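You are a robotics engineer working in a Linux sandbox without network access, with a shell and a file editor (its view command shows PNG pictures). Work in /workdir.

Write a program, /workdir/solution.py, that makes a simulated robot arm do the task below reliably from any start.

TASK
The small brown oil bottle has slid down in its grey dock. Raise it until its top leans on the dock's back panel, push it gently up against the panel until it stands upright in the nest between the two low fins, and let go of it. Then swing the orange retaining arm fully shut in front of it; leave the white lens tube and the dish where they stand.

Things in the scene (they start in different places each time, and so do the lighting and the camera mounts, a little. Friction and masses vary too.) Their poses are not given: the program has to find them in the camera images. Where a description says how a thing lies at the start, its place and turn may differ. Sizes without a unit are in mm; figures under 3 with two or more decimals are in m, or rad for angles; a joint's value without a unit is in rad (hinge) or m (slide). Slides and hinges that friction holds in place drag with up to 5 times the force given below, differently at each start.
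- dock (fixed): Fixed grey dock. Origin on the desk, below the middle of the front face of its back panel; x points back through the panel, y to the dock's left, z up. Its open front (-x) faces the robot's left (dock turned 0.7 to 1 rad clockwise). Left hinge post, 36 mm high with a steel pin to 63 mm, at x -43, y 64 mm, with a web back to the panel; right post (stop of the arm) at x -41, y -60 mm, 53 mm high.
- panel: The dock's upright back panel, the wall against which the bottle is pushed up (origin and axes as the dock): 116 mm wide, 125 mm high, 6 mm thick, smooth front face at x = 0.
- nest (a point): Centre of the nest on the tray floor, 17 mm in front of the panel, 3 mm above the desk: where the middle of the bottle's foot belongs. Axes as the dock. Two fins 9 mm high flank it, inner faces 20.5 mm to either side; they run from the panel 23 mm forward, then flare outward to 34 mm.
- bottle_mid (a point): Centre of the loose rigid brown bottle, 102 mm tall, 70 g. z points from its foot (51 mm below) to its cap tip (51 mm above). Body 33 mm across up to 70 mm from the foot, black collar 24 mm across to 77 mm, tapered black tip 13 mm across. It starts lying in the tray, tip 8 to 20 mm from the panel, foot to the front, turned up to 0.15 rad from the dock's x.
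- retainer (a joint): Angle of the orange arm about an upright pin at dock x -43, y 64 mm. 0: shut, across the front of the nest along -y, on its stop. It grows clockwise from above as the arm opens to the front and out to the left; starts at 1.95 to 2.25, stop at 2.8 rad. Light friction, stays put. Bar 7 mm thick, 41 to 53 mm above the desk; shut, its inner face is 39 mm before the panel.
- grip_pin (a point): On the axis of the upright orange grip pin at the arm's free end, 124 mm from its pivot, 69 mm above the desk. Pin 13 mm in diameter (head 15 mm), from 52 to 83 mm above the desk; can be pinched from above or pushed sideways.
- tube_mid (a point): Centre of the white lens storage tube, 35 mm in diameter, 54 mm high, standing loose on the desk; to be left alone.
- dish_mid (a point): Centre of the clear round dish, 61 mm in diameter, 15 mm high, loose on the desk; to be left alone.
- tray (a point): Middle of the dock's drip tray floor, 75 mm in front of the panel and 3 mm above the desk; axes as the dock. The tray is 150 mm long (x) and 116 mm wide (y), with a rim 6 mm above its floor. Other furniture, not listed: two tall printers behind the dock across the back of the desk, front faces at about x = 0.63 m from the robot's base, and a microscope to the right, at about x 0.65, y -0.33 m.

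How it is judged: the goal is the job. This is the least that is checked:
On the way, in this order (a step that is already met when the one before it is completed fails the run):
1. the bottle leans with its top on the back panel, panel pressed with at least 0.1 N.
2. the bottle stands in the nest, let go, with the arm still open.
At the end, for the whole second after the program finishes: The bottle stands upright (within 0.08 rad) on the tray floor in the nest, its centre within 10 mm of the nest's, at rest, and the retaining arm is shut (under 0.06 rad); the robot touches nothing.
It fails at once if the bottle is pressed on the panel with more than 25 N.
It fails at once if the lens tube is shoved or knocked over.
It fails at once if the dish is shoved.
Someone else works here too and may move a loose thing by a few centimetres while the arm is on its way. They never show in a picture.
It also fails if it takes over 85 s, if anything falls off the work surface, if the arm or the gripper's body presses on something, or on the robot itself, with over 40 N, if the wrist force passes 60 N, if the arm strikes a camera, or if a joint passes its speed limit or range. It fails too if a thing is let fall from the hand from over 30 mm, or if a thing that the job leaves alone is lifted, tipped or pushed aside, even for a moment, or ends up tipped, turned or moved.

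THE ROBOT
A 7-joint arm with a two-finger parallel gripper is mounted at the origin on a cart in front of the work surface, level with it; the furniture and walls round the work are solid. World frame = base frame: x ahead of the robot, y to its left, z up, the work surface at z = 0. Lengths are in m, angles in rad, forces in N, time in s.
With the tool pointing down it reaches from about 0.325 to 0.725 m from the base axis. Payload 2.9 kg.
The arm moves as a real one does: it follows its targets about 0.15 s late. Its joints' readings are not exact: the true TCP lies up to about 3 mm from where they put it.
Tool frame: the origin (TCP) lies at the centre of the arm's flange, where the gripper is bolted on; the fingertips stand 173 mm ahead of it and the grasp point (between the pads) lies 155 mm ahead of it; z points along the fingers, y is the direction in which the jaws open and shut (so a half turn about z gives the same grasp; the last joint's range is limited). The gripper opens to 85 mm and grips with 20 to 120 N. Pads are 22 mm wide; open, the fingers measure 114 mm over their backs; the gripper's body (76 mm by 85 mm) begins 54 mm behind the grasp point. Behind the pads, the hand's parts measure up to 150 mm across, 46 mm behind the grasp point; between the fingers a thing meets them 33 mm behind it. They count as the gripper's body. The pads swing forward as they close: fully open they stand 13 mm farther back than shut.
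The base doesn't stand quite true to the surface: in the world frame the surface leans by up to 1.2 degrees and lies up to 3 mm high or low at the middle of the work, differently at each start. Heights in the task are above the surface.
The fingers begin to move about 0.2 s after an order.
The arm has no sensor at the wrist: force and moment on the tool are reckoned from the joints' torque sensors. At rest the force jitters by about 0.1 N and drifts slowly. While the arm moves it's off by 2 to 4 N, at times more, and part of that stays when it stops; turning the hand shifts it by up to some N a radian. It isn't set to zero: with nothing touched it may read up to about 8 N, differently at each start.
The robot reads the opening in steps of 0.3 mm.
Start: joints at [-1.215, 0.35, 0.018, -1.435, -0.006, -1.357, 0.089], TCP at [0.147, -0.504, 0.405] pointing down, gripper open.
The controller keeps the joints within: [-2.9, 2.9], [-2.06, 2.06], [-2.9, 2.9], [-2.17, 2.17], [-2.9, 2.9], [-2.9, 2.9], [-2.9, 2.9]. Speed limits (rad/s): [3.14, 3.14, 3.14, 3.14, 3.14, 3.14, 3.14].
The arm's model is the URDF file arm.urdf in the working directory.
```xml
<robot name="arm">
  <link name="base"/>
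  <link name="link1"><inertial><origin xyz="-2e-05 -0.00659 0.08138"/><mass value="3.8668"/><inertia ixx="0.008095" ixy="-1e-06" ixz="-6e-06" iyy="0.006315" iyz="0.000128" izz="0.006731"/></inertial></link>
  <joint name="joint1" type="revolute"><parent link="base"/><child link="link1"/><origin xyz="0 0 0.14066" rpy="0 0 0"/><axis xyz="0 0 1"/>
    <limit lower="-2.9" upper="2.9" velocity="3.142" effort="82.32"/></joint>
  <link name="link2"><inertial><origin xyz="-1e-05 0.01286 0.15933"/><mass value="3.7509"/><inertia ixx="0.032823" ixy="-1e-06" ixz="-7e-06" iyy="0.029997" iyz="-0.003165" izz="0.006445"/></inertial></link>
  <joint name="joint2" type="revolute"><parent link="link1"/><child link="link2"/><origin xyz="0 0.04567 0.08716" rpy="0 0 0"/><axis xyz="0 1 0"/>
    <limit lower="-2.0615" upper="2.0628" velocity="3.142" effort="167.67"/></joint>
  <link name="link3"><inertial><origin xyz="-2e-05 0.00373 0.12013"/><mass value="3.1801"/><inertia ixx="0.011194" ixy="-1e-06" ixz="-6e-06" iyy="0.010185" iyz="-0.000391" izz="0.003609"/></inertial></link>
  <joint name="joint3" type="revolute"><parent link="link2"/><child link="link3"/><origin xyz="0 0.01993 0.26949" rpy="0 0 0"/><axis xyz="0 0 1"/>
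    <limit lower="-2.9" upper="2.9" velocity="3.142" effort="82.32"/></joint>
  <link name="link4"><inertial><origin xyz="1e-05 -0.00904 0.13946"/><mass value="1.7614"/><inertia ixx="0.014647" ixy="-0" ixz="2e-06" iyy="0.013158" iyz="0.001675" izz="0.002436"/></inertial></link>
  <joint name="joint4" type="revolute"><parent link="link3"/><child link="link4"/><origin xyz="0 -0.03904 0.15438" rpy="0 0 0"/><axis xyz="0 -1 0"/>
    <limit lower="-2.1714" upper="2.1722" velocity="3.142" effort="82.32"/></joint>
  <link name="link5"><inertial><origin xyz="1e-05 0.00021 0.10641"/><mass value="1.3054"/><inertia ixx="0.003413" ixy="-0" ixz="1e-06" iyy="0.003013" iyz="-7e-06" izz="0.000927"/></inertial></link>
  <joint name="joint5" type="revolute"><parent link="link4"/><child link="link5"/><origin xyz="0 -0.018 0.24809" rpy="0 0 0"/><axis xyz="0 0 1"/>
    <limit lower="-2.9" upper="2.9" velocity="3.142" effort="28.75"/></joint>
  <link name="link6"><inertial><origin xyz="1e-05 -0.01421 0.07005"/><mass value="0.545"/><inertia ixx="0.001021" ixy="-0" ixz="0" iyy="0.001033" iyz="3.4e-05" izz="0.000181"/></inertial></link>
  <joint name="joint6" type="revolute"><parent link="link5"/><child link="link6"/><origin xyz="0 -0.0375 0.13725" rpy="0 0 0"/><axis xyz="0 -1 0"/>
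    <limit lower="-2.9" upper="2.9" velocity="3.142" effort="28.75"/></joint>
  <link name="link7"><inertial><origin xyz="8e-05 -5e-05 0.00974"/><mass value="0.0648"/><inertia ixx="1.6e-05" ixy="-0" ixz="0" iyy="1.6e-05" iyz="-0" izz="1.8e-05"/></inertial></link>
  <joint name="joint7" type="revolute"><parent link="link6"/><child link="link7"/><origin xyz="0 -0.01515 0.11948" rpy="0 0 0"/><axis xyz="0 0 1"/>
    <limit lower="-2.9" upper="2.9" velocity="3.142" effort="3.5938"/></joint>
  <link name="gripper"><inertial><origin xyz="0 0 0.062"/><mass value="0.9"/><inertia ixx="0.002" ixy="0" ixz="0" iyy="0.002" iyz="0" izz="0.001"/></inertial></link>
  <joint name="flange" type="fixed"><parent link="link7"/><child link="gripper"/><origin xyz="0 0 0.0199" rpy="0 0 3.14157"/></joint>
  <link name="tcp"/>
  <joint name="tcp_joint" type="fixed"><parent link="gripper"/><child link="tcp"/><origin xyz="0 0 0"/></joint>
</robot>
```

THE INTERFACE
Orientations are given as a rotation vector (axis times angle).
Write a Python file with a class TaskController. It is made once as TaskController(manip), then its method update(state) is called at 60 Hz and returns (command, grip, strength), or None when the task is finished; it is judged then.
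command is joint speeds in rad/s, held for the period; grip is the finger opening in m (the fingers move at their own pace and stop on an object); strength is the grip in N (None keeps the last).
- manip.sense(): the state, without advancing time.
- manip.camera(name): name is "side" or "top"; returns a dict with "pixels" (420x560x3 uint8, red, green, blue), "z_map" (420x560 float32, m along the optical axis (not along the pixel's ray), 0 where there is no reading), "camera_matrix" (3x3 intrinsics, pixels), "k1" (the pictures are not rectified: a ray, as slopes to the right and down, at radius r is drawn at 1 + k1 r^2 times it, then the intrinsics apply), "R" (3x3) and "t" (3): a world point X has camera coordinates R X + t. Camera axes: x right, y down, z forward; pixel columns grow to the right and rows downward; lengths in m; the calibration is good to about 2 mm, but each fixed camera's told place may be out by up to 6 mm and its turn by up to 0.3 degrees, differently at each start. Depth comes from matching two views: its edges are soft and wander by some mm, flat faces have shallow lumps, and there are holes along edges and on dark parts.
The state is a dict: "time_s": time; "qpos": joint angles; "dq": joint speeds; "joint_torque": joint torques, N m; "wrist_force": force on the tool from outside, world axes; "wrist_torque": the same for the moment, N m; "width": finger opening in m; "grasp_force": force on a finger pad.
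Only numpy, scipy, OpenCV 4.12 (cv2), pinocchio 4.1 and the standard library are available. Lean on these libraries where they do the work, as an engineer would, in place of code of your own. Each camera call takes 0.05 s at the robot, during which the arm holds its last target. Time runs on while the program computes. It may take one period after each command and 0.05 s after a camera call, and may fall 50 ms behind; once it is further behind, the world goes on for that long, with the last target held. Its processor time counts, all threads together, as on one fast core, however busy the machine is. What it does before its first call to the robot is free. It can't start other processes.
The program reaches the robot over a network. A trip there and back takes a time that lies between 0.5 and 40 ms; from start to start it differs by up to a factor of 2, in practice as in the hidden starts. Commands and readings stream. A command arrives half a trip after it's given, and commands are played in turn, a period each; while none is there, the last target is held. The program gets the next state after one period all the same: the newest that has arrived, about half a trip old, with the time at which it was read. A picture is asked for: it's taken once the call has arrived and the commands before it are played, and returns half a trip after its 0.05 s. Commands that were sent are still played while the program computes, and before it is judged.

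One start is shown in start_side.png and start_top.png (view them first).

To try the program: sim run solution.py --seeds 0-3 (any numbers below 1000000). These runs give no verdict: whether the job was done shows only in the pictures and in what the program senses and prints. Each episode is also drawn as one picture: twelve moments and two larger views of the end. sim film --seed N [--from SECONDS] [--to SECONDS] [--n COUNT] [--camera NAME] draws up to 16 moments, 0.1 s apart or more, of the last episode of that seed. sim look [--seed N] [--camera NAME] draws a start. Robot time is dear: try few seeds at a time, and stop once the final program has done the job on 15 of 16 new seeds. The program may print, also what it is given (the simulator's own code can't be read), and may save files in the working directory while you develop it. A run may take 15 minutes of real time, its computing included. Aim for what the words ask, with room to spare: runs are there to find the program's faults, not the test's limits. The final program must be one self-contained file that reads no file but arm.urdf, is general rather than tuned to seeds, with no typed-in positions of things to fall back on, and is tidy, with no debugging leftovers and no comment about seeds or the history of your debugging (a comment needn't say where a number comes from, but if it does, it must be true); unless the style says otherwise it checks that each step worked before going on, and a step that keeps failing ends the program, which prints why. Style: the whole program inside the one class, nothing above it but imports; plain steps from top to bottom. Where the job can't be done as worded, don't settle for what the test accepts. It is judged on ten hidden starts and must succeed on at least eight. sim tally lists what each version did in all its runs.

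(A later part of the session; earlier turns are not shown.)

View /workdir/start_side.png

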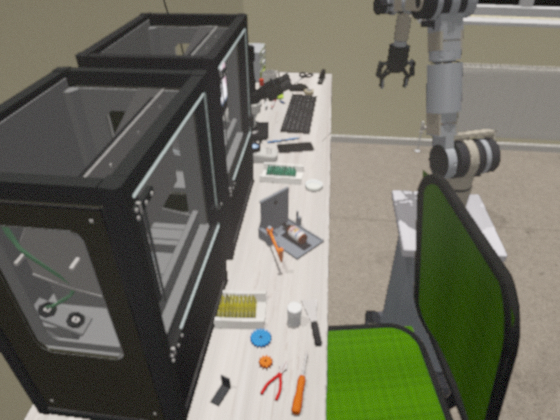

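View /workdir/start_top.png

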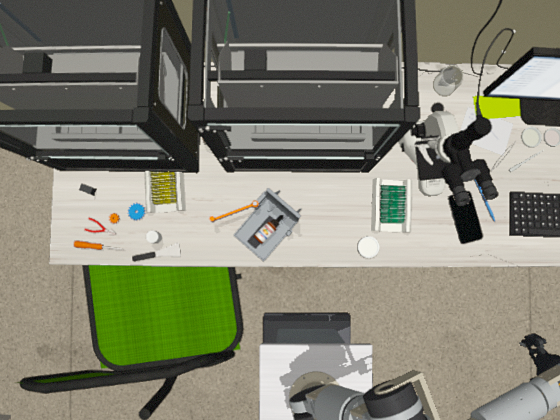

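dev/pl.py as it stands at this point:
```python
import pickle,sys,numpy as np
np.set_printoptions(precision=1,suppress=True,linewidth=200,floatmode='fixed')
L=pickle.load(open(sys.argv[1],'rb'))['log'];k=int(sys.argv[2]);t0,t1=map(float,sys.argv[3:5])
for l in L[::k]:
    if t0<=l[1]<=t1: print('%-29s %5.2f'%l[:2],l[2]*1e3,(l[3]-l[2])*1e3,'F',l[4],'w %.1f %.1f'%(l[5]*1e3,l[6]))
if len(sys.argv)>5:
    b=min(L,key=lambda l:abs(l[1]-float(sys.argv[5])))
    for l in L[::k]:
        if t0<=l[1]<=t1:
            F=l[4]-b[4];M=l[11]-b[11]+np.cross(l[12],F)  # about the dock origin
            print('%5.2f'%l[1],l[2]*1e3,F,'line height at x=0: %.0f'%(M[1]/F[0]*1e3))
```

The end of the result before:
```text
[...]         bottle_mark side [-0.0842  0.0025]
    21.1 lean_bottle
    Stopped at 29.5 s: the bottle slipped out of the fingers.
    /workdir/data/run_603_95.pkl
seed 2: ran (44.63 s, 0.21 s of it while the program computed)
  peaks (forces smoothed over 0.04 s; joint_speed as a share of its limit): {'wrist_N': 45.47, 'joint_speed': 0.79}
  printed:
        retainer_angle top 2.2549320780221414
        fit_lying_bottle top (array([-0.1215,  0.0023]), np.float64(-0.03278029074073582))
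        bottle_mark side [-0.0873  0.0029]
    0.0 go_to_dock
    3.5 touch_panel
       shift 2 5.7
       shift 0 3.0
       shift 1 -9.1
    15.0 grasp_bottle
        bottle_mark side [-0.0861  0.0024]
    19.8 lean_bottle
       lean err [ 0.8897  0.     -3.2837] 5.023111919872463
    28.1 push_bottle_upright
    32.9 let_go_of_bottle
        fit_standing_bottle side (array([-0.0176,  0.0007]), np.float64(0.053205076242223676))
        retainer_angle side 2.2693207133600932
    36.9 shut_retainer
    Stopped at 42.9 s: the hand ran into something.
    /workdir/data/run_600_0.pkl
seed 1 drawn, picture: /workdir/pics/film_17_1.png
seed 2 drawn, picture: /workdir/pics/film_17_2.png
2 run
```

```bash
cd /workdir; python3 dev/pl.py data/run_603_95.pkl 7 20 30;  python3 dev/pl.py data/run_600_0.pkl 9 25 35.5 25.3;  python3 dev/pl.py data/run_600_0.pkl 7 37.5 45
```

```text
grasp_bot/move/follow         20.10 [-84.0   0.0  32.4] [  0.8  -1.4 -10.3] F [-5.5 -3.3 -2.3] w 52.1 0.0
grasp_bot/move/follow         20.22 [-86.0   1.5  24.7] [ 2.8 -2.9 -8.5] F [-6.5 -2.8 -1.8] w 52.1 0.0
grasp_bot/move/follow         20.33 [-84.2  -0.1  18.4] [ 1.0 -1.3 -6.4] F [-5.7 -2.7 -2.8] w 52.1 0.0
grasp_bot/move/follow         20.45 [-83.6  -0.7  13.5] [ 0.4 -0.7 -3.8] F [-5.4 -2.4 -2.7] w 52.1 0.0
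grasp_bot/settle              20.57 [-83.5  -1.0  10.4] [ 0.3 -0.3 -0.9] F [-4.9 -2.5 -2.1] w 52.1 0.0
grasp_bot/settle              20.68 [-83.4  -1.5   9.2] [0.3 0.1 0.3] F [-4.7 -2.9 -1.5] w 52.1 0.0
grasp_bot/close_fin           20.80 [-83.3  -1.6   8.9] [0.1 0.3 0.6] F [-4.7 -3.1 -1.4] w 52.1 0.0
grasp_bot/close_fin           20.92 [-83.2  -1.7   8.9] [0.0 0.4 0.6] F [-4.9 -3.1 -1.4] w 51.5 0.0
grasp_bot/close_fin           21.03 [-83.2  -1.8   8.8] [0.0 0.5 0.7] F [-5.3 -3.3  0.8] w 35.1 3.8
lean_bott/move/follow         21.15 [-83.0  -1.5   9.0] [-0.2  0.2  0.5] F [-4.6 -3.2  2.9] w 33.7 18.3
lean_bott/move/follow         21.27 [-83.0  -1.5   9.0] [-0.7  0.2  2.6] F [-4.2 -3.1  1.8] w 33.7 18.2
lean_bott/move/follow         21.38 [-83.0  -1.5   9.1] [-1.7  0.2  6.4] F [-3.7 -3.4  1.8] w 33.7 18.3
lean_bott/move/follow         21.50 [-84.9  -3.2   9.3] [-0.7  1.9 10.1] F [-5.1 -3.3 -2.2] w 33.7 18.1
lean_bott/move/follow         21.62 [-86.1  -2.9  13.1] [-0.0  1.5  8.4] F [-4.7 -3.0 -2.3] w 33.7 18.1
lean_bott/move/follow         21.73 [-86.5  -1.6  17.8] [0.6 0.2 3.8] F [-5.3 -2.9 -2.1] w 33.7 18.1
lean_bott/move/follow         21.85 [-85.9  -1.7  20.2] [0.8 0.4 2.0] F [-5.4 -2.5 -2.3] w 33.7 18.1
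lean_bott/move/follow         21.97 [-84.7  -1.5  22.6] [1.1 0.2 0.4] F [-6.2 -3.5 -3.1] w 33.7 18.1
lean_bott/move/follow         22.08 [-80.1  -1.1  24.1] [-1.7 -0.1 -0.0] F [-5.5 -2.2 -2.7] w 33.7 18.1
lean_bott/move/follow         22.20 [-79.9  -2.4  24.5] [0.4 1.3 1.0] F [-5.8 -2.8 -3.1] w 33.7 18.1
lean_bott/move/follow         22.32 [-79.2  -1.4  25.6] [2.2 0.4 1.4] F [-5.6 -2.7 -2.7] w 33.7 18.1
lean_bott/move/follow         22.43 [-77.1  -1.0  27.0] [2.9 0.2 1.6] F [-6.4 -2.7 -3.2] w 33.7 18.1
lean_bott/move/follow         22.55 [-74.5  -0.9  28.8] [3.3 0.2 1.6] F [-6.5 -2.7 -3.3] w 33.7 18.1
lean_bott/move/follow         22.67 [-71.7   0.0  32.6] [ 3.4 -0.7 -0.5] F [-7.1 -2.6 -3.6] w 33.7 18.1
lean_bott/move/follow         22.78 [-69.6   1.8  36.5] [ 4.3 -2.3 -2.6] F [-6.1 -2.2 -3.6] w 33.7 18.1
lean_bott/move/follow         22.90 [-69.3   3.8  38.2] [ 6.8 -4.2 -2.6] F [-7.4 -2.1 -3.8] w 33.7 18.1
lean_bott/move/follow         23.02 [-66.3   4.8  39.8] [ 6.5 -5.1 -2.6] F [-7.7 -2.1 -4.1] w 33.7 18.1
lean_bott/move/follow         23.13 [-63.9   5.0  41.1] [ 6.5 -5.3 -2.5] F [-7.7 -2.4 -4.4] w 33.7 18.1
lean_bott/move/follow         23.25 [-61.7   5.3  42.4] [ 6.3 -5.4 -2.5] F [-7.0 -2.2 -5.1] w 33.7 18.1
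lean_bott/move/follow         23.37 [-59.8   5.5  43.5] [ 6.1 -5.6 -2.7] F [-7.0 -2.8 -5.2] w 33.7 18.1
lean_bott/move/follow         23.48 [-58.3   5.8  44.4] [ 5.7 -5.8 -2.9] F [-7.1 -2.5 -5.3] w 33.7 18.1
lean_bott/move/follow         23.60 [-57.1   5.9  45.1] [ 5.0 -5.9 -3.3] F [-7.2 -2.3 -5.9] w 33.7 18.1
lean_bott/touch/settle        23.72 [-56.4   6.5  45.3] [ 4.4 -6.5 -3.5] F [-7.3 -2.0 -5.9] w 33.7 18.1
lean_bott/touch/settle        23.83 [-54.8   4.7  44.9] [ 2.7 -4.7 -3.1] F [-6.3 -2.3 -5.9] w 33.7 18.1
lean_bott/touch/settle        23.95 [-53.1   2.4  44.0] [ 1.0 -2.4 -2.2] F [-6.5 -2.0 -6.4] w 33.7 18.1
lean_bott/touch/settle        24.07 [-51.8   0.7  43.1] [-0.3 -0.7 -1.3] F [-6.5 -2.5 -6.6] w 33.7 18.1
lean_bott/touch               24.18 [-51.6   0.1  42.2] [-0.5 -0.1 -0.6] F [-6.8 -2.5 -6.2] w 33.7 18.1
lean_bott/touch               24.30 [-51.5  -0.2  41.5] [-0.6  0.2 -0.8] F [-6.8 -2.5 -5.9] w 33.7 18.1
lean_bott/touch               24.42 [-51.4  -1.0  39.1] [-0.7  1.0  0.7] F [-7.2 -2.6 -6.2] w 33.7 18.1
lean_bott/touch               24.53 [-51.3  -1.7  37.0] [-0.7  1.7  1.9] F [-7.1 -2.7 -6.5] w 33.7 18.1
lean_bott/touch               24.65 [-51.3  -1.3  36.9] [-0.8  1.3  1.0] F [-6.9 -2.4 -6.5] w 33.7 18.1
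lean_bott/touch               24.77 [-51.4  -0.9  36.9] [-0.7  0.9  0.1] F [-7.0 -2.5 -6.3] w 33.7 18.1
lean_bott/touch               24.88 [-51.5  -0.7  36.5] [-0.6  0.7 -0.5] F [-6.7 -2.7 -6.1] w 33.7 18.1
lean_bott/touch               25.00 [-51.5  -0.5  35.9] [-0.6  0.5 -0.7] F [-6.7 -2.5 -6.3] w 33.7 18.1
lean_bott/touch               25.12 [-51.5  -0.5  35.1] [-0.5  0.5 -0.9] F [-6.7 -2.4 -6.2] w 33.7 18.1
lean_bott/touch               25.23 [-51.6  -0.4  34.2] [-0.5  0.4 -0.9] F [-6.9 -2.4 -5.9] w 33.7 18.1
lean_bott/touch               25.35 [-51.2  -0.5  33.7] [-0.9  0.5 -1.4] F [-6.5 -2.4 -4.4] w 33.7 18.1
lean_bott/touch/relax         25.47 [-50.8  -0.4  33.3] [-1.3  0.4 -1.4] F [-6.1 -2.3 -2.5] w 33.7 18.0
lean_bott/move/follow         25.58 [-50.0  -1.0  32.8] [-2.1  1.0  0.2] F [-6.3 -1.6 -3.0] w 33.7 17.8
lean_bott/move/follow         25.70 [-50.0  -1.0  32.9] [-2.0  1.0  1.6] F [-5.8 -1.4 -2.8] w 33.7 18.0
lean_bott/move/follow         25.82 [-51.7  -0.6  33.3] [-0.4  0.6  2.1] F [-6.2 -2.1 -4.4] w 33.7 18.1
lean_bott/touch/settle        25.93 [-53.5   0.5  33.7] [ 1.5 -0.5  1.7] F [-7.2 -1.7 -6.0] w 33.7 18.1
lean_bott/touch/settle        26.05 [-53.0   0.1  34.2] [ 0.9 -0.1  1.2] F [-6.2 -2.2 -6.5] w 33.7 18.0
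lean_bott/touch/settle        26.17 [-52.4  -0.1  34.6] [0.3 0.1 0.8] F [-6.8 -2.5 -6.7] w 33.7 18.0
lean_bott/touch               26.28 [-52.0  -0.3  34.8] [0.5 0.3 0.5] F [-6.6 -2.3 -6.8] w 33.7 18.0
lean_bott/touch               26.40 [-51.6   0.1  35.1] [ 1.0 -0.1  0.3] F [-6.7 -2.3 -7.0] w 33.7 18.0
lean_bott/touch               26.52 [-50.6  -0.3  35.1] [0.9 0.3 0.3] F [-6.5 -2.5 -7.0] w 33.7 18.0
lean_bott/touch               26.63 [-49.6  -0.4  35.1] [0.8 0.4 0.3] F [-6.7 -2.6 -6.8] w 33.7 18.0
lean_bott/touch               26.75 [-48.6  -0.4  35.1] [0.8 0.4 0.2] F [-6.5 -2.9 -6.8] w 33.7 18.0
lean_bott/touch               26.87 [-47.7  -0.4  35.2] [0.8 0.4 0.2] F [-6.3 -2.8 -6.5] w 33.7 18.0
lean_bott/touch               26.98 [-46.8  -0.4  35.2] [0.8 0.4 0.2] F [-6.6 -2.9 -6.9] w 33.7 18.0
lean_bott/touch               27.10 [-45.9  -0.3  35.2] [0.8 0.3 0.2] F [-6.3 -2.9 -6.8] w 33.7 18.0
lean_bott/touch               27.22 [-44.9  -0.3  35.2] [0.9 0.3 0.2] F [-6.1 -3.1 -6.9] w 33.7 18.0
lean_bott/touch               27.33 [-44.0  -0.3  35.2] [0.9 0.3 0.2] F [-6.3 -3.0 -7.1] w 33.7 18.0
lean_bott/touch               27.45 [-43.1  -0.3  35.2] [0.9 0.3 0.2] F [-6.5 -2.9 -7.3] w 33.7 18.0
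lean_bott/touch               27.57 [-42.1  -0.3  35.2] [0.9 0.3 0.2] F [-6.7 -3.2 -7.2] w 33.7 18.0
lean_bott/touch               27.68 [-41.2  -0.3  35.2] [0.9 0.3 0.2] F [-6.7 -3.3 -6.9] w 33.7 18.0
lean_bott/touch               27.80 [-40.5  -0.2  35.0] [1.1 0.2 0.4] F [-7.3 -3.0 -6.9] w 33.7 18.0
lean_bott/touch               27.92 [-39.8  -0.1  34.9] [1.3 0.1 0.4] F [-7.9 -2.9 -7.2] w 33.7 18.0
lean_bott/touch               28.03 [-39.0   0.0  34.9] [ 1.4 -0.0  0.5] F [-8.2 -2.8 -7.1] w 33.7 18.0
lean_bott/touch               28.15 [-38.1   0.1  34.9] [ 1.5 -0.1  0.4] F [-9.0 -2.7 -6.8] w 33.4 18.1
lean_bott/touch               28.27 [-37.2   0.3  35.2] [ 1.5 -0.3  0.2] F [-9.5 -2.8 -6.1] w 33.1 17.9
lean_bott/touch/relax         28.38 [-36.2   0.6  35.4] [ 0.5 -0.6 -0.1] F [-9.4 -2.5 -5.3] w 32.5 19.0
lean_bott/ease_sque           28.50 [-35.4   0.5  35.8] [-0.8 -0.5 -0.4] F [-8.5 -2.4 -4.1] w 31.7 18.9
lean_bott/ease_sque           28.62 [-35.4   0.4  35.8] [-0.8 -0.4 -0.4] F [-8.0 -2.4 -4.3] w 31.7 18.9
lean_bott/move/follow         28.73 [-35.4   0.4  35.8] [-0.8 -0.4 -0.4] F [-8.0 -2.5 -4.8] w 32.3 5.0
lean_bott/move/follow         28.85 [-35.4   0.2  35.7] [-0.6 -0.2 -0.9] F [-7.4 -2.2 -4.7] w 32.5 2.8
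lean_bott/move/follow         28.97 [-35.1  -1.1  35.1] [-0.6  1.1 -1.1] F [-6.3 -2.4 -7.0] w 32.5 0.0
lean_bott/move/follow         29.08 [-34.2  -1.9  34.9] [-1.3  1.9 -1.5] F [-6.0 -2.0 -6.4] w 32.5 0.0
lean_bott/wait                29.20 [-34.5  -1.0  34.4] [-0.9  1.0 -1.0] F [-6.1 -1.9 -6.5] w 32.3 0.1
lean_bott/wait                29.32 [-34.7  -0.6  34.1] [-0.8  0.6 -0.7] F [-6.3 -2.2 -6.3] w 32.3 0.1
lean_bott/wait                29.43 [-34.8  -0.4  34.0] [-0.7  0.4 -0.6] F [-6.2 -2.2 -6.2] w 32.3 0.2
lean_bott/touch/settle        25.07 [-52.2  -0.3  32.8] [0.2 0.3 0.7] F [-0.5 -3.7 -6.1] w 31.4 20.5
lean_bott/touch               25.23 [-52.0  -0.2  33.1] [0.8 0.2 0.4] F [-0.7 -3.7 -6.3] w 31.4 20.5
lean_bott/touch               25.38 [-51.1   0.1  33.3] [ 1.2 -0.1  0.2] F [-0.8 -3.8 -6.6] w 31.4 20.5
lean_bott/touch               25.52 [-49.8  -0.2  33.3] [1.0 0.2 0.2] F [-0.9 -3.8 -6.1] w 31.4 20.5
lean_bott/touch               25.68 [-48.5  -0.2  33.3] [1.0 0.2 0.2] F [-0.9 -3.9 -6.3] w 31.4 20.5
lean_bott/touch               25.82 [-47.3  -0.2  33.3] [1.0 0.2 0.2] F [-1.0 -3.8 -6.3] w 31.4 20.5
lean_bott/touch               25.98 [-46.2  -0.1  33.3] [1.0 0.1 0.2] F [-0.8 -3.6 -6.2] w 31.4 20.5
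lean_bott/touch               26.12 [-45.0  -0.1  33.3] [1.0 0.1 0.2] F [-0.5 -3.4 -6.4] w 31.4 20.5
lean_bott/touch               26.27 [-43.8  -0.1  33.3] [1.0 0.1 0.2] F [-0.6 -3.7 -6.4] w 31.4 20.5
lean_bott/touch               26.43 [-42.8  -0.1  33.2] [1.2 0.1 0.3] F [-1.4 -4.1 -6.8] w 31.4 20.5
lean_bott/touch               26.57 [-42.1   0.1  33.0] [ 1.7 -0.1  0.5] F [-2.1 -4.3 -7.3] w 31.4 20.5
lean_bott/touch/relax         26.73 [-41.2   0.3  32.8] [ 1.9 -0.3  0.7] F [-3.1 -4.9 -7.6] w 31.4 20.3
lean_bott/ease_sque           26.88 [-40.5   0.3  32.9] [ 0.1 -0.3  0.6] F [-3.1 -4.9 -6.6] w 31.4 19.4
lean_bott/ease_sque           27.02 [-40.5   0.4  32.9] [ 0.1 -0.4  0.6] F [-3.1 -4.7 -6.8] w 31.4 19.4
lean_bott/ease_sque           27.18 [-40.5   0.4  33.0] [ 0.1 -0.4  0.5] F [-3.4 -4.7 -7.0] w 31.4 19.4
lean_bott/move/follow         27.32 [-39.7  -0.1  33.5] [-0.7  0.1 -0.1] F [-1.8 -4.9 -6.8] w 31.7 7.4
lean_bott/move/follow         27.48 [-39.0  -0.6  34.0] [-1.3  0.6 -1.3] F [-1.2 -4.8 -6.9] w 31.7 2.5
lean_bott/move/follow         27.62 [-38.8  -0.8  33.5] [-1.4  0.8 -1.9] F [-0.6 -4.5 -6.4] w 31.7 1.5
lean_bott/wait                27.77 [-39.0  -0.4  32.9] [-1.2  0.4 -1.4] F [-1.0 -4.7 -3.2] w 31.7 2.3
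lean_bott/wait                27.93 [-38.9  -0.2  32.7] [-1.3  0.2 -1.2] F [-1.5 -5.2 -0.0] w 31.7 3.6
lean_bott/wait                28.07 [-38.9  -0.2  32.7] [-1.3  0.2 -1.2] F [-1.9 -5.1  0.7] w 31.7 4.8
push_bott/push_bott/follow    28.23 [-39.0  -0.3  32.7] [-2.1  0.3 -1.1] F [ 0.3 -4.3 -0.6] w 31.7 5.6
push_bott/push_bott/follow    28.38 [-39.0  -0.3  32.7] [-1.8  0.3 -0.9] F [ 0.0 -4.1 -0.5] w 31.7 6.2
push_bott/push_bott/follow    28.52 [-39.0  -0.4  32.7] [-1.3  0.4 -0.4] F [ 0.3 -4.3 -0.5] w 31.7 6.6
push_bott/push_bott/follow    28.68 [-39.0  -0.4  32.7] [-0.7  0.4  0.1] F [ 0.4 -4.2 -0.6] w 31.7 6.8
push_bott/push_bott/follow    28.82 [-39.0  -0.4  32.7] [0.2 0.4 0.8] F [ 0.3 -4.2 -1.0] w 31.4 6.9
push_bott/push_bott/follow    28.98 [-39.0  -0.4  32.7] [1.1 0.4 1.6] F [-0.1 -4.4 -2.2] w 31.4 7.0
push_bott/push_bott/follow    29.12 [-39.1  -0.2  32.9] [2.4 0.2 2.4] F [-0.6 -4.9 -4.4] w 31.4 6.9
push_bott/push_bott/follow    29.27 [-39.0   0.6  33.4] [ 3.6 -0.6  2.7] F [-1.2 -4.6 -6.9] w 31.4 7.0
push_bott/push_bott/follow    29.43 [-37.8   0.6  34.4] [ 3.8 -0.6  2.0] F [-3.1 -4.4 -6.9] w 31.4 6.9
push_bott/push_bott/follow    29.57 [-34.9  -0.2  35.5] [2.6 0.2 1.2] F [-2.9 -4.4 -6.9] w 31.4 6.7
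push_bott/push_bott/follow    29.73 [-32.7  -0.7  36.0] [2.1 0.7 0.9] F [-3.0 -4.3 -6.8] w 31.4 6.8
push_bott/push_bott/follow    29.88 [-30.7  -1.1  36.2] [2.0 1.1 0.8] F [-3.0 -4.9 -6.9] w 31.4 6.9
push_bott/push_bott/follow    30.02 [-28.7  -1.5  36.4] [2.0 1.5 0.7] F [-3.0 -5.0 -7.0] w 31.4 7.0
push_bott/push_bott/follow    30.18 [-26.6  -1.6  36.7] [2.0 1.6 0.4] F [-3.3 -4.5 -7.3] w 31.4 7.1
push_bott/push_bott/follow    30.32 [-24.3  -1.0  37.5] [ 1.8  1.0 -0.3] F [-3.3 -4.4 -6.9] w 31.4 7.1
push_bott/push_bott/follow    30.48 [-22.2  -0.4  37.7] [ 1.9  0.4 -0.6] F [-3.3 -4.6 -7.0] w 31.4 7.2
push_bott/push_bott/follow    30.62 [-20.2   0.1  37.7] [ 2.2 -0.1 -0.8] F [-3.7 -4.8 -7.2] w 31.4 7.3
push_bott/push_bott/follow    30.77 [-18.7   0.6  37.6] [ 1.9 -0.6 -0.8] F [-4.8 -4.5 -7.6] w 31.4 7.5
push_bott/push_bott/follow    30.93 [-17.3   1.0  37.8] [ 1.5 -1.0 -1.2] F [-4.4 -4.4 -7.7] w 31.4 7.6
push_bott/push_bott/follow    31.07 [-16.1   1.0  37.8] [ 1.2 -1.0 -1.5] F [-4.4 -4.0 -7.7] w 31.4 7.7
push_bott/push_bott/follow    31.23 [-15.6   1.1  37.6] [ 1.6 -1.1 -1.6] F [-6.8 -5.2 -7.2] w 31.4 8.0
push_bott/push_bott/follow    31.38 [-15.2   1.1  37.4] [ 2.1 -1.1 -1.7] F [-8.6 -6.1 -6.8] w 31.4 8.3
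push_bott/push_bott/follow    31.52 [-14.7   1.3  37.0] [ 2.4 -1.3 -1.7] F [-9.1 -5.6 -7.2] w 31.4 8.4
push_bott/push_bott/follow    31.68 [-13.9   1.3  36.5] [ 2.5 -1.3 -1.5] F [-9.6 -5.6 -6.8] w 31.4 8.7
push_bott/push_bott/follow    31.82 [-13.2   1.3  36.0] [ 2.5 -1.3 -1.3] F [-9.9 -5.2 -6.9] w 31.4 8.9
push_bott/push_bott/follow    31.98 [-12.5   1.2  35.5] [ 2.4 -1.2 -1.1] F [-10.1  -5.2  -7.0] w 31.4 8.8
push_bott/push_bott/follow    32.12 [-11.9   1.2  35.1] [ 2.3 -1.2 -1.0] F [-9.9 -4.9 -7.4] w 31.7 8.0
push_bott/push_bott/follow    32.27 [-11.3   1.2  34.7] [ 2.1 -1.2 -0.8] F [-9.9 -4.3 -7.6] w 31.7 7.1
push_bott/push_bott/follow    32.42 [-10.9   1.2  34.5] [ 1.9 -1.2 -0.7] F [-10.0  -4.5  -7.3] w 31.7 6.8
push_bott/push_bott/follow    32.58 [-10.7   1.2  34.3] [ 1.8 -1.2 -0.6] F [-11.8  -5.9  -5.4] w 31.7 6.9
push_bott/push_bott/wait      32.73 [-10.7   1.4  34.2] [ 1.8 -1.4 -0.5] F [-11.6  -5.5  -5.5] w 31.7 6.9
push_bott/push_bott/wait      32.88 [-10.7   1.5  34.2] [ 1.8 -1.5 -0.4] F [-11.6  -5.7  -5.5] w 31.7 6.9
let_go_of/move/follow         33.02 [-10.7   1.5  34.2] [ 1.7 -1.5 -0.7] F [-11.5  -5.8  -5.5] w 31.7 6.9
let_go_of/move/follow         33.17 [-10.7   1.7  34.1] [ 1.3 -1.7 -1.4] F [-11.4  -5.8  -5.5] w 31.7 6.9
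let_go_of/move/follow         33.33 [-10.7   2.1  33.7] [ 0.7 -2.1 -2.1] F [-9.8 -4.8 -5.1] w 31.7 6.8
let_go_of/move/follow         33.48 [-10.7   2.4  32.9] [ 0.1 -2.4 -2.7] F [-8.4 -4.3 -5.4] w 31.7 6.7
let_go_of/move/follow         33.62 [-10.7   2.6  32.6] [-0.5 -2.6 -3.5] F [-10.8  -6.4   0.8] w 31.7 7.3
let_go_of/move/follow         33.77 [-10.7   2.8  32.5] [-1.0 -2.8 -4.1] F [-11.8  -7.3   4.5] w 31.7 7.9
let_go_of/wait                33.92 [-10.6   2.9  32.5] [-1.1 -2.9 -4.3] F [-11.7  -8.1   5.7] w 31.7 8.3
let_go_of/wait                34.08 [-10.6   2.9  32.5] [-1.1 -2.9 -4.3] F [-10.8  -7.8   5.1] w 31.7 7.9
let_go_of/open_fing           34.23 [-10.5   2.9  32.3] [-1.2 -2.9 -4.2] F [-9.6 -7.2  4.2] w 31.7 7.2
let_go_of/open_fing           34.38 [-9.7  1.8 31.2] [-2.0 -1.8 -3.0] F [-1.9 -4.5 -7.1] w 38.8 0.0
let_go_of/move/follow         34.52 [-8.6  0.8 30.0] [-5.6 -0.8  1.1] F [-1.2 -3.9 -6.8] w 43.9 0.0
let_go_of/move/follow         34.67 [-10.3   0.2  29.8] [-11.2  -0.2  10.1] F [-1.2 -3.3 -7.0] w 43.9 0.0
let_go_of/move/follow         34.83 [-16.0  -2.6  36.3] [-15.7   2.6  15.9] F [-1.1 -4.0 -7.3] w 43.9 0.0
let_go_of/move/follow         34.98 [-26.5  -2.3  49.4] [-16.4   2.3  16.3] F [-1.2 -4.0 -6.9] w 43.9 0.0
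let_go_of/move/follow         35.12 [-41.8   0.5  63.1] [-11.1  -0.5  14.5] F [-1.4 -3.5 -7.6] w 43.9 0.0
let_go_of/move/follow         35.27 [-53.5   1.3  75.3] [-6.3 -1.3 10.6] F [-0.9 -2.6 -6.6] w 43.9 0.0
let_go_of/move/follow         35.42 [-59.3   0.0  83.5] [-2.5 -0.0  4.8] F [-0.5 -3.1 -6.9] w 43.9 0.0
25.07 [-52.2  -0.3  32.8] [ 0.2 -0.2  0.7] line height at x=0: 854
25.23 [-52.0  -0.2  33.1] [ 0.0 -0.2  0.4] line height at x=0: 2743
25.38 [-51.1   0.1  33.3] [-0.1 -0.3  0.2] line height at x=0: -308
25.52 [-49.8  -0.2  33.3] [-0.2 -0.3  0.7] line height at x=0: -363
25.68 [-48.5  -0.2  33.3] [-0.2 -0.4  0.5] line height at x=0: -339
25.82 [-47.3  -0.2  33.3] [-0.3 -0.2  0.5] line height at x=0: -134
25.98 [-46.2  -0.1  33.3] [-0.1 -0.1  0.6] line height at x=0: -1585
26.12 [-45.0  -0.1  33.3] [0.2 0.1 0.4] line height at x=0: 573
26.27 [-43.8  -0.1  33.3] [ 0.1 -0.1  0.4] line height at x=0: 802
26.43 [-42.8  -0.1  33.2] [-0.7 -0.5 -0.0] line height at x=0: 37
26.57 [-42.1   0.1  33.0] [-1.3 -0.8 -0.5] line height at x=0: 62
26.73 [-41.2   0.3  32.8] [-2.4 -1.4 -0.8] line height at x=0: 54
26.88 [-40.5   0.3  32.9] [-2.4 -1.3  0.2] line height at x=0: 20
27.02 [-40.5   0.4  32.9] [-2.4 -1.1 -0.0] line height at x=0: 28
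27.18 [-40.5   0.4  33.0] [-2.7 -1.2 -0.3] line height at x=0: 30
27.32 [-39.7  -0.1  33.5] [-1.1 -1.4 -0.0] line height at x=0: 8
27.48 [-39.0  -0.6  34.0] [-0.5 -1.3 -0.1] line height at x=0: 63
27.62 [-38.8  -0.8  33.5] [ 0.2 -1.0  0.4] line height at x=0: 457
27.77 [-39.0  -0.4  32.9] [-0.3 -1.1  3.6] line height at x=0: -503
27.93 [-38.9  -0.2  32.7] [-0.8 -1.7  6.7] line height at x=0: -286
28.07 [-38.9  -0.2  32.7] [-1.2 -1.6  7.5] line height at x=0: -206
28.23 [-39.0  -0.3  32.7] [ 1.0 -0.7  6.2] line height at x=0: 273
28.38 [-39.0  -0.3  32.7] [ 0.7 -0.5  6.3] line height at x=0: 342
28.52 [-39.0  -0.4  32.7] [ 1.0 -0.7  6.3] line height at x=0: 286
28.68 [-39.0  -0.4  32.7] [ 1.1 -0.6  6.2] line height at x=0: 287
28.82 [-39.0  -0.4  32.7] [ 1.0 -0.7  5.8] line height at x=0: 296
28.98 [-39.0  -0.4  32.7] [ 0.6 -0.9  4.6] line height at x=0: 385
29.12 [-39.1  -0.2  32.9] [ 0.1 -1.4  2.4] line height at x=0: 1152
29.27 [-39.0   0.6  33.4] [-0.5 -1.0 -0.1] line height at x=0: -37
29.43 [-37.8   0.6  34.4] [-2.4 -0.9 -0.1] line height at x=0: 45
29.57 [-34.9  -0.2  35.5] [-2.2 -0.8 -0.1] line height at x=0: 59
29.73 [-32.7  -0.7  36.0] [-2.3 -0.8 -0.0] line height at x=0: 63
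29.88 [-30.7  -1.1  36.2] [-2.3 -1.3 -0.1] line height at x=0: 73
30.02 [-28.7  -1.5  36.4] [-2.2 -1.5 -0.2] line height at x=0: 78
30.18 [-26.6  -1.6  36.7] [-2.6 -0.9 -0.5] line height at x=0: 112
30.32 [-24.3  -1.0  37.5] [-2.6 -0.9 -0.1] line height at x=0: 89
30.48 [-22.2  -0.4  37.7] [-2.6 -1.0 -0.2] line height at x=0: 91
30.62 [-20.2   0.1  37.7] [-3.0 -1.3 -0.4] line height at x=0: 107
30.77 [-18.7   0.6  37.6] [-4.1 -1.0 -0.8] line height at x=0: 91
30.93 [-17.3   1.0  37.8] [-3.7 -0.8 -1.0] line height at x=0: 84
31.07 [-16.1   1.0  37.8] [-3.7 -0.4 -0.9] line height at x=0: 83
31.23 [-15.6   1.1  37.6] [-6.1 -1.6 -0.4] line height at x=0: 65
31.38 [-15.2   1.1  37.4] [-7.9 -2.6 -0.0] line height at x=0: 57
31.52 [-14.7   1.3  37.0] [-8.4 -2.1 -0.5] line height at x=0: 66
31.68 [-13.9   1.3  36.5] [-8.8 -2.1  0.0] line height at x=0: 60
31.82 [-13.2   1.3  36.0] [-9.2 -1.7 -0.1] line height at x=0: 65
31.98 [-12.5   1.2  35.5] [-9.4 -1.6 -0.2] line height at x=0: 67
32.12 [-11.9   1.2  35.1] [-9.2 -1.3 -0.6] line height at x=0: 71
32.27 [-11.3   1.2  34.7] [-9.2 -0.8 -0.8] line height at x=0: 72
32.42 [-10.9   1.2  34.5] [-9.3 -0.9 -0.5] line height at x=0: 69
32.58 [-10.7   1.2  34.3] [-11.1  -2.4   1.4] line height at x=0: 65
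32.73 [-10.7   1.4  34.2] [-10.9  -2.0   1.3] line height at x=0: 62
32.88 [-10.7   1.5  34.2] [-10.9  -2.2   1.3] line height at x=0: 62
33.02 [-10.7   1.5  34.2] [-10.8  -2.3   1.3] line height at x=0: 62
33.17 [-10.7   1.7  34.1] [-10.7  -2.3   1.3] line height at x=0: 63
33.33 [-10.7   2.1  33.7] [-9.1 -1.2  1.7] line height at x=0: 64
33.48 [-10.7   2.4  32.9] [-7.7 -0.8  1.4] line height at x=0: 71
33.62 [-10.7   2.6  32.6] [-10.1  -2.9   7.6] line height at x=0: 49
33.77 [-10.7   2.8  32.5] [-11.1  -3.8  11.3] line height at x=0: 35
33.92 [-10.6   2.9  32.5] [-11.0  -4.6  12.5] line height at x=0: 37
34.08 [-10.6   2.9  32.5] [-10.1  -4.2  11.9] line height at x=0: 35
34.23 [-10.5   2.9  32.3] [-8.9 -3.7 11.0] line height at x=0: 43
34.38 [-9.7  1.8 31.2] [-1.2 -1.0 -0.3] line height at x=0: 289
34.52 [-8.6  0.8 30.0] [-0.5 -0.3  0.0] line height at x=0: 454
34.67 [-10.3   0.2  29.8] [-0.5  0.2 -0.2] line height at x=0: 582
34.83 [-16.0  -2.6  36.3] [-0.3 -0.5 -0.5] line height at x=0: 800
34.98 [-26.5  -2.3  49.4] [-0.5 -0.4 -0.1] line height at x=0: 498
35.12 [-41.8   0.5  63.1] [-0.7  0.0 -0.8] line height at x=0: 665
35.27 [-53.5   1.3  75.3] [-0.2  0.9  0.2] line height at x=0: 1164
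35.42 [-59.3   0.0  83.5] [ 0.2  0.4 -0.2] line height at x=0: -590
shut_reta/draw_pin_/move      37.55 [-113.8   33.4  155.1] [-8.0 10.9 -7.4] F [-2.1 -2.1 -4.3] w 32.0 0.0
shut_reta/draw_pin_/move      37.67 [-117.7   41.7  151.0] [-8.9 12.6 -8.3] F [-1.3 -1.9 -4.3] w 32.0 0.0
shut_reta/draw_pin_/move      37.78 [-122.0   51.1  146.3] [-9.8 13.8 -8.9] F [-0.7 -0.8 -5.2] w 32.0 0.0
shut_reta/draw_pin_/move      37.90 [-126.1   61.2  141.1] [-10.9  14.6  -9.2] F [-1.6 -1.9 -3.8] w 32.0 0.0
shut_reta/draw_pin_/move      38.02 [-130.8   71.4  135.5] [-11.3  14.9  -8.9] F [-1.4 -1.1 -5.9] w 32.0 0.0
shut_reta/draw_pin_/move      38.13 [-135.3   82.8  134.0] [-11.6  13.4 -12.4] F [-0.6 -1.1 -5.7] w 32.0 0.0
shut_reta/draw_pin_/move      38.25 [-140.5   92.7  129.0] [-10.7  12.1 -11.8] F [-0.7 -1.4 -4.3] w 32.0 0.0
shut_reta/draw_pin_/move      38.37 [-145.9  102.0  123.9] [ -8.6   9.8 -10.2] F [-1.1 -1.6 -5.2] w 32.0 0.0
shut_reta/draw_pin_/move      38.48 [-153.4  110.7  119.5] [-3.4  6.0 -8.3] F [-0.2 -1.8 -5.7] w 32.0 0.0
shut_reta/draw_pin_/move      38.60 [-158.5  116.1  115.5] [ 0.5  2.9 -5.4] F [-1.1 -0.9 -4.9] w 32.0 0.0
shut_reta/draw_pin_/move      38.72 [-160.4  118.6  113.2] [ 2.8  1.0 -4.3] F [-1.3 -0.7 -4.8] w 32.0 0.0
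shut_reta/draw_pin_/move      38.83 [-160.3  120.8  112.8] [ 4.2  0.7 -8.6] F [-1.9 -0.4 -4.3] w 32.0 0.0
shut_reta/draw_pin_/move      38.95 [-156.7  122.8  110.3] [  3.0   1.6 -13.1] F [-1.3 -0.1 -4.2] w 32.0 0.0
shut_reta/draw_pin_/move      39.07 [-153.9  124.6  102.7] [  2.9   3.2 -13.4] F [-2.0 -0.4 -4.9] w 32.0 0.0
shut_reta/draw_pin_/move      39.18 [-151.1  126.7   93.4] [  2.7   4.3 -11.6] F [-1.6 -0.6 -4.9] w 32.0 0.0
shut_reta/draw_pin_/move      39.30 [-148.1  128.5   84.2] [ 1.7  5.0 -8.2] F [-0.9 -1.8 -5.8] w 32.0 0.0
shut_reta/draw_pin_/move      39.42 [-145.7  129.9   76.7] [ 0.2  4.7 -3.3] F [ 0.3 -2.1 -4.9] w 32.0 0.0
shut_reta/draw_pin_/settle    39.53 [-144.3  131.1   72.5] [-1.1  3.4  0.8] F [ 0.1 -1.4 -6.0] w 32.0 0.0
shut_reta/draw_pin_/settle    39.65 [-144.1  131.9   71.4] [-1.4  2.7  1.9] F [ 0.1 -2.0 -5.8] w 32.0 0.0
shut_reta/draw_pin_/settle    39.77 [-144.4  133.3   72.0] [-1.1  1.2  1.3] F [ 0.1 -1.8 -5.8] w 32.0 0.0
shut_reta/draw_pin_/settle    39.88 [-144.6  133.9   72.3] [-0.9  0.6  1.0] F [-0.3 -1.7 -6.0] w 32.0 0.0
shut_reta/draw_pin_/settle    40.00 [-144.7  134.2   72.5] [-0.8  0.3  0.8] F [-0.2 -2.0 -6.0] w 32.0 0.0
shut_reta/draw_pin_/settle    40.12 [-144.7  134.4   72.6] [-0.7  0.2  0.7] F [-0.3 -2.0 -6.0] w 32.0 0.0
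shut_reta/draw_pin_/move      40.23 [-144.8  134.4   72.6] [-0.5  0.4  0.7] F [-0.2 -2.3 -5.9] w 32.0 0.0
shut_reta/draw_pin_/move      40.35 [-144.7  134.8   72.2] [0.2 0.9 1.1] F [-0.2 -2.0 -5.9] w 32.0 0.0
shut_reta/draw_pin_/move      40.47 [-144.1  135.3   71.5] [0.6 1.7 1.8] F [-0.4 -1.8 -6.0] w 32.0 0.0
shut_reta/draw_pin_/move      40.58 [-143.1  135.8   70.6] [0.8 2.6 2.7] F [-0.6 -2.3 -6.3] w 32.0 0.0
shut_reta/draw_pin_/move      40.70 [-142.1  137.7   70.6] [1.0 2.2 2.7] F [-1.3 -2.1 -6.1] w 32.0 0.0
shut_reta/draw_pin_/move      40.82 [-141.1  139.4   71.1] [1.0 1.7 2.2] F [-1.5 -1.8 -6.1] w 32.0 0.0
shut_reta/draw_pin_/move      40.93 [-139.9  140.7   72.0] [0.5 1.3 1.3] F [-1.5 -1.4 -6.4] w 32.0 0.0
shut_reta/draw_pin_/wait      41.05 [-139.1  141.7   72.6] [-0.1  0.6  0.7] F [-1.3 -1.3 -6.5] w 32.0 0.0
shut_reta/draw_pin_/wait      41.17 [-138.7  142.3   73.0] [-0.5  0.1  0.3] F [-1.0 -1.6 -6.2] w 32.0 0.0
shut_reta/draw_pin_/close_fin 41.28 [-138.6  142.5   73.2] [-0.5 -0.2  0.1] F [-1.0 -1.4 -6.2] w 32.0 0.0
shut_reta/draw_pin_/close_fin 41.40 [-138.7  142.6   73.3] [-0.5 -0.3  0.0] F [-1.1 -1.4 -6.2] w 32.0 0.0
shut_reta/draw_pin_/close_fin 41.52 [-138.7  142.6   73.3] [-0.5 -0.3 -0.0] F [-0.9 -1.5 -6.3] w 19.8 0.0
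shut_reta/draw_pin_/close_fin 41.63 [-139.7  143.6   73.6] [ 0.6 -1.3 -0.3] F [-3.6  1.0 -6.3] w 13.0 23.2
shut_reta/draw_pin_/follow    41.75 [-139.8  143.5   73.6] [-0.0 -2.0 -0.3] F [-4.0  0.5 -6.2] w 13.0 23.2
shut_reta/draw_pin_/follow    41.87 [-140.0  143.2   73.7] [-2.2 -4.8 -0.4] F [-2.5  0.7 -9.9] w 13.0 23.0
shut_reta/draw_pin_/follow    41.98 [-141.7  141.0   73.7] [-3.9 -7.5 -0.4] F [-3.8  0.9 -9.1] w 13.0 23.1
shut_reta/draw_pin_/follow    42.10 [-144.9  136.8   73.7] [-5.0 -9.9 -0.4] F [-4.5  1.8 -7.6] w 13.0 23.1
shut_reta/draw_pin_/follow    42.22 [-148.9  130.9   73.6] [ -5.4 -12.2  -0.4] F [-4.1  1.7 -7.1] w 13.0 23.1
shut_reta/draw_pin_/follow    42.33 [-153.2  123.6   73.6] [ -5.1 -14.0  -0.3] F [-4.8  1.4 -5.7] w 13.0 23.1
shut_reta/draw_pin_/follow    42.45 [-157.5  115.0   73.5] [ -4.3 -15.3  -0.2] F [-4.2  3.0 -5.2] w 13.0 23.2
shut_reta/draw_pin_/follow    42.57 [-161.4  105.5   73.4] [ -3.0 -15.9  -0.1] F [-5.1  1.6 -3.8] w 13.0 23.2
shut_reta/draw_pin_/follow    42.68 [-164.5   95.6   73.3] [  0.3 -10.3   4.6] F [-5.8  1.3 -3.9] w 13.0 23.2
shut_reta/draw_pin_/follow    42.80 [-166.2   87.6   73.9] [ 9.1  8.6 21.4] F [ -8.5  -0.8 -18.1] w 13.0 22.6
```

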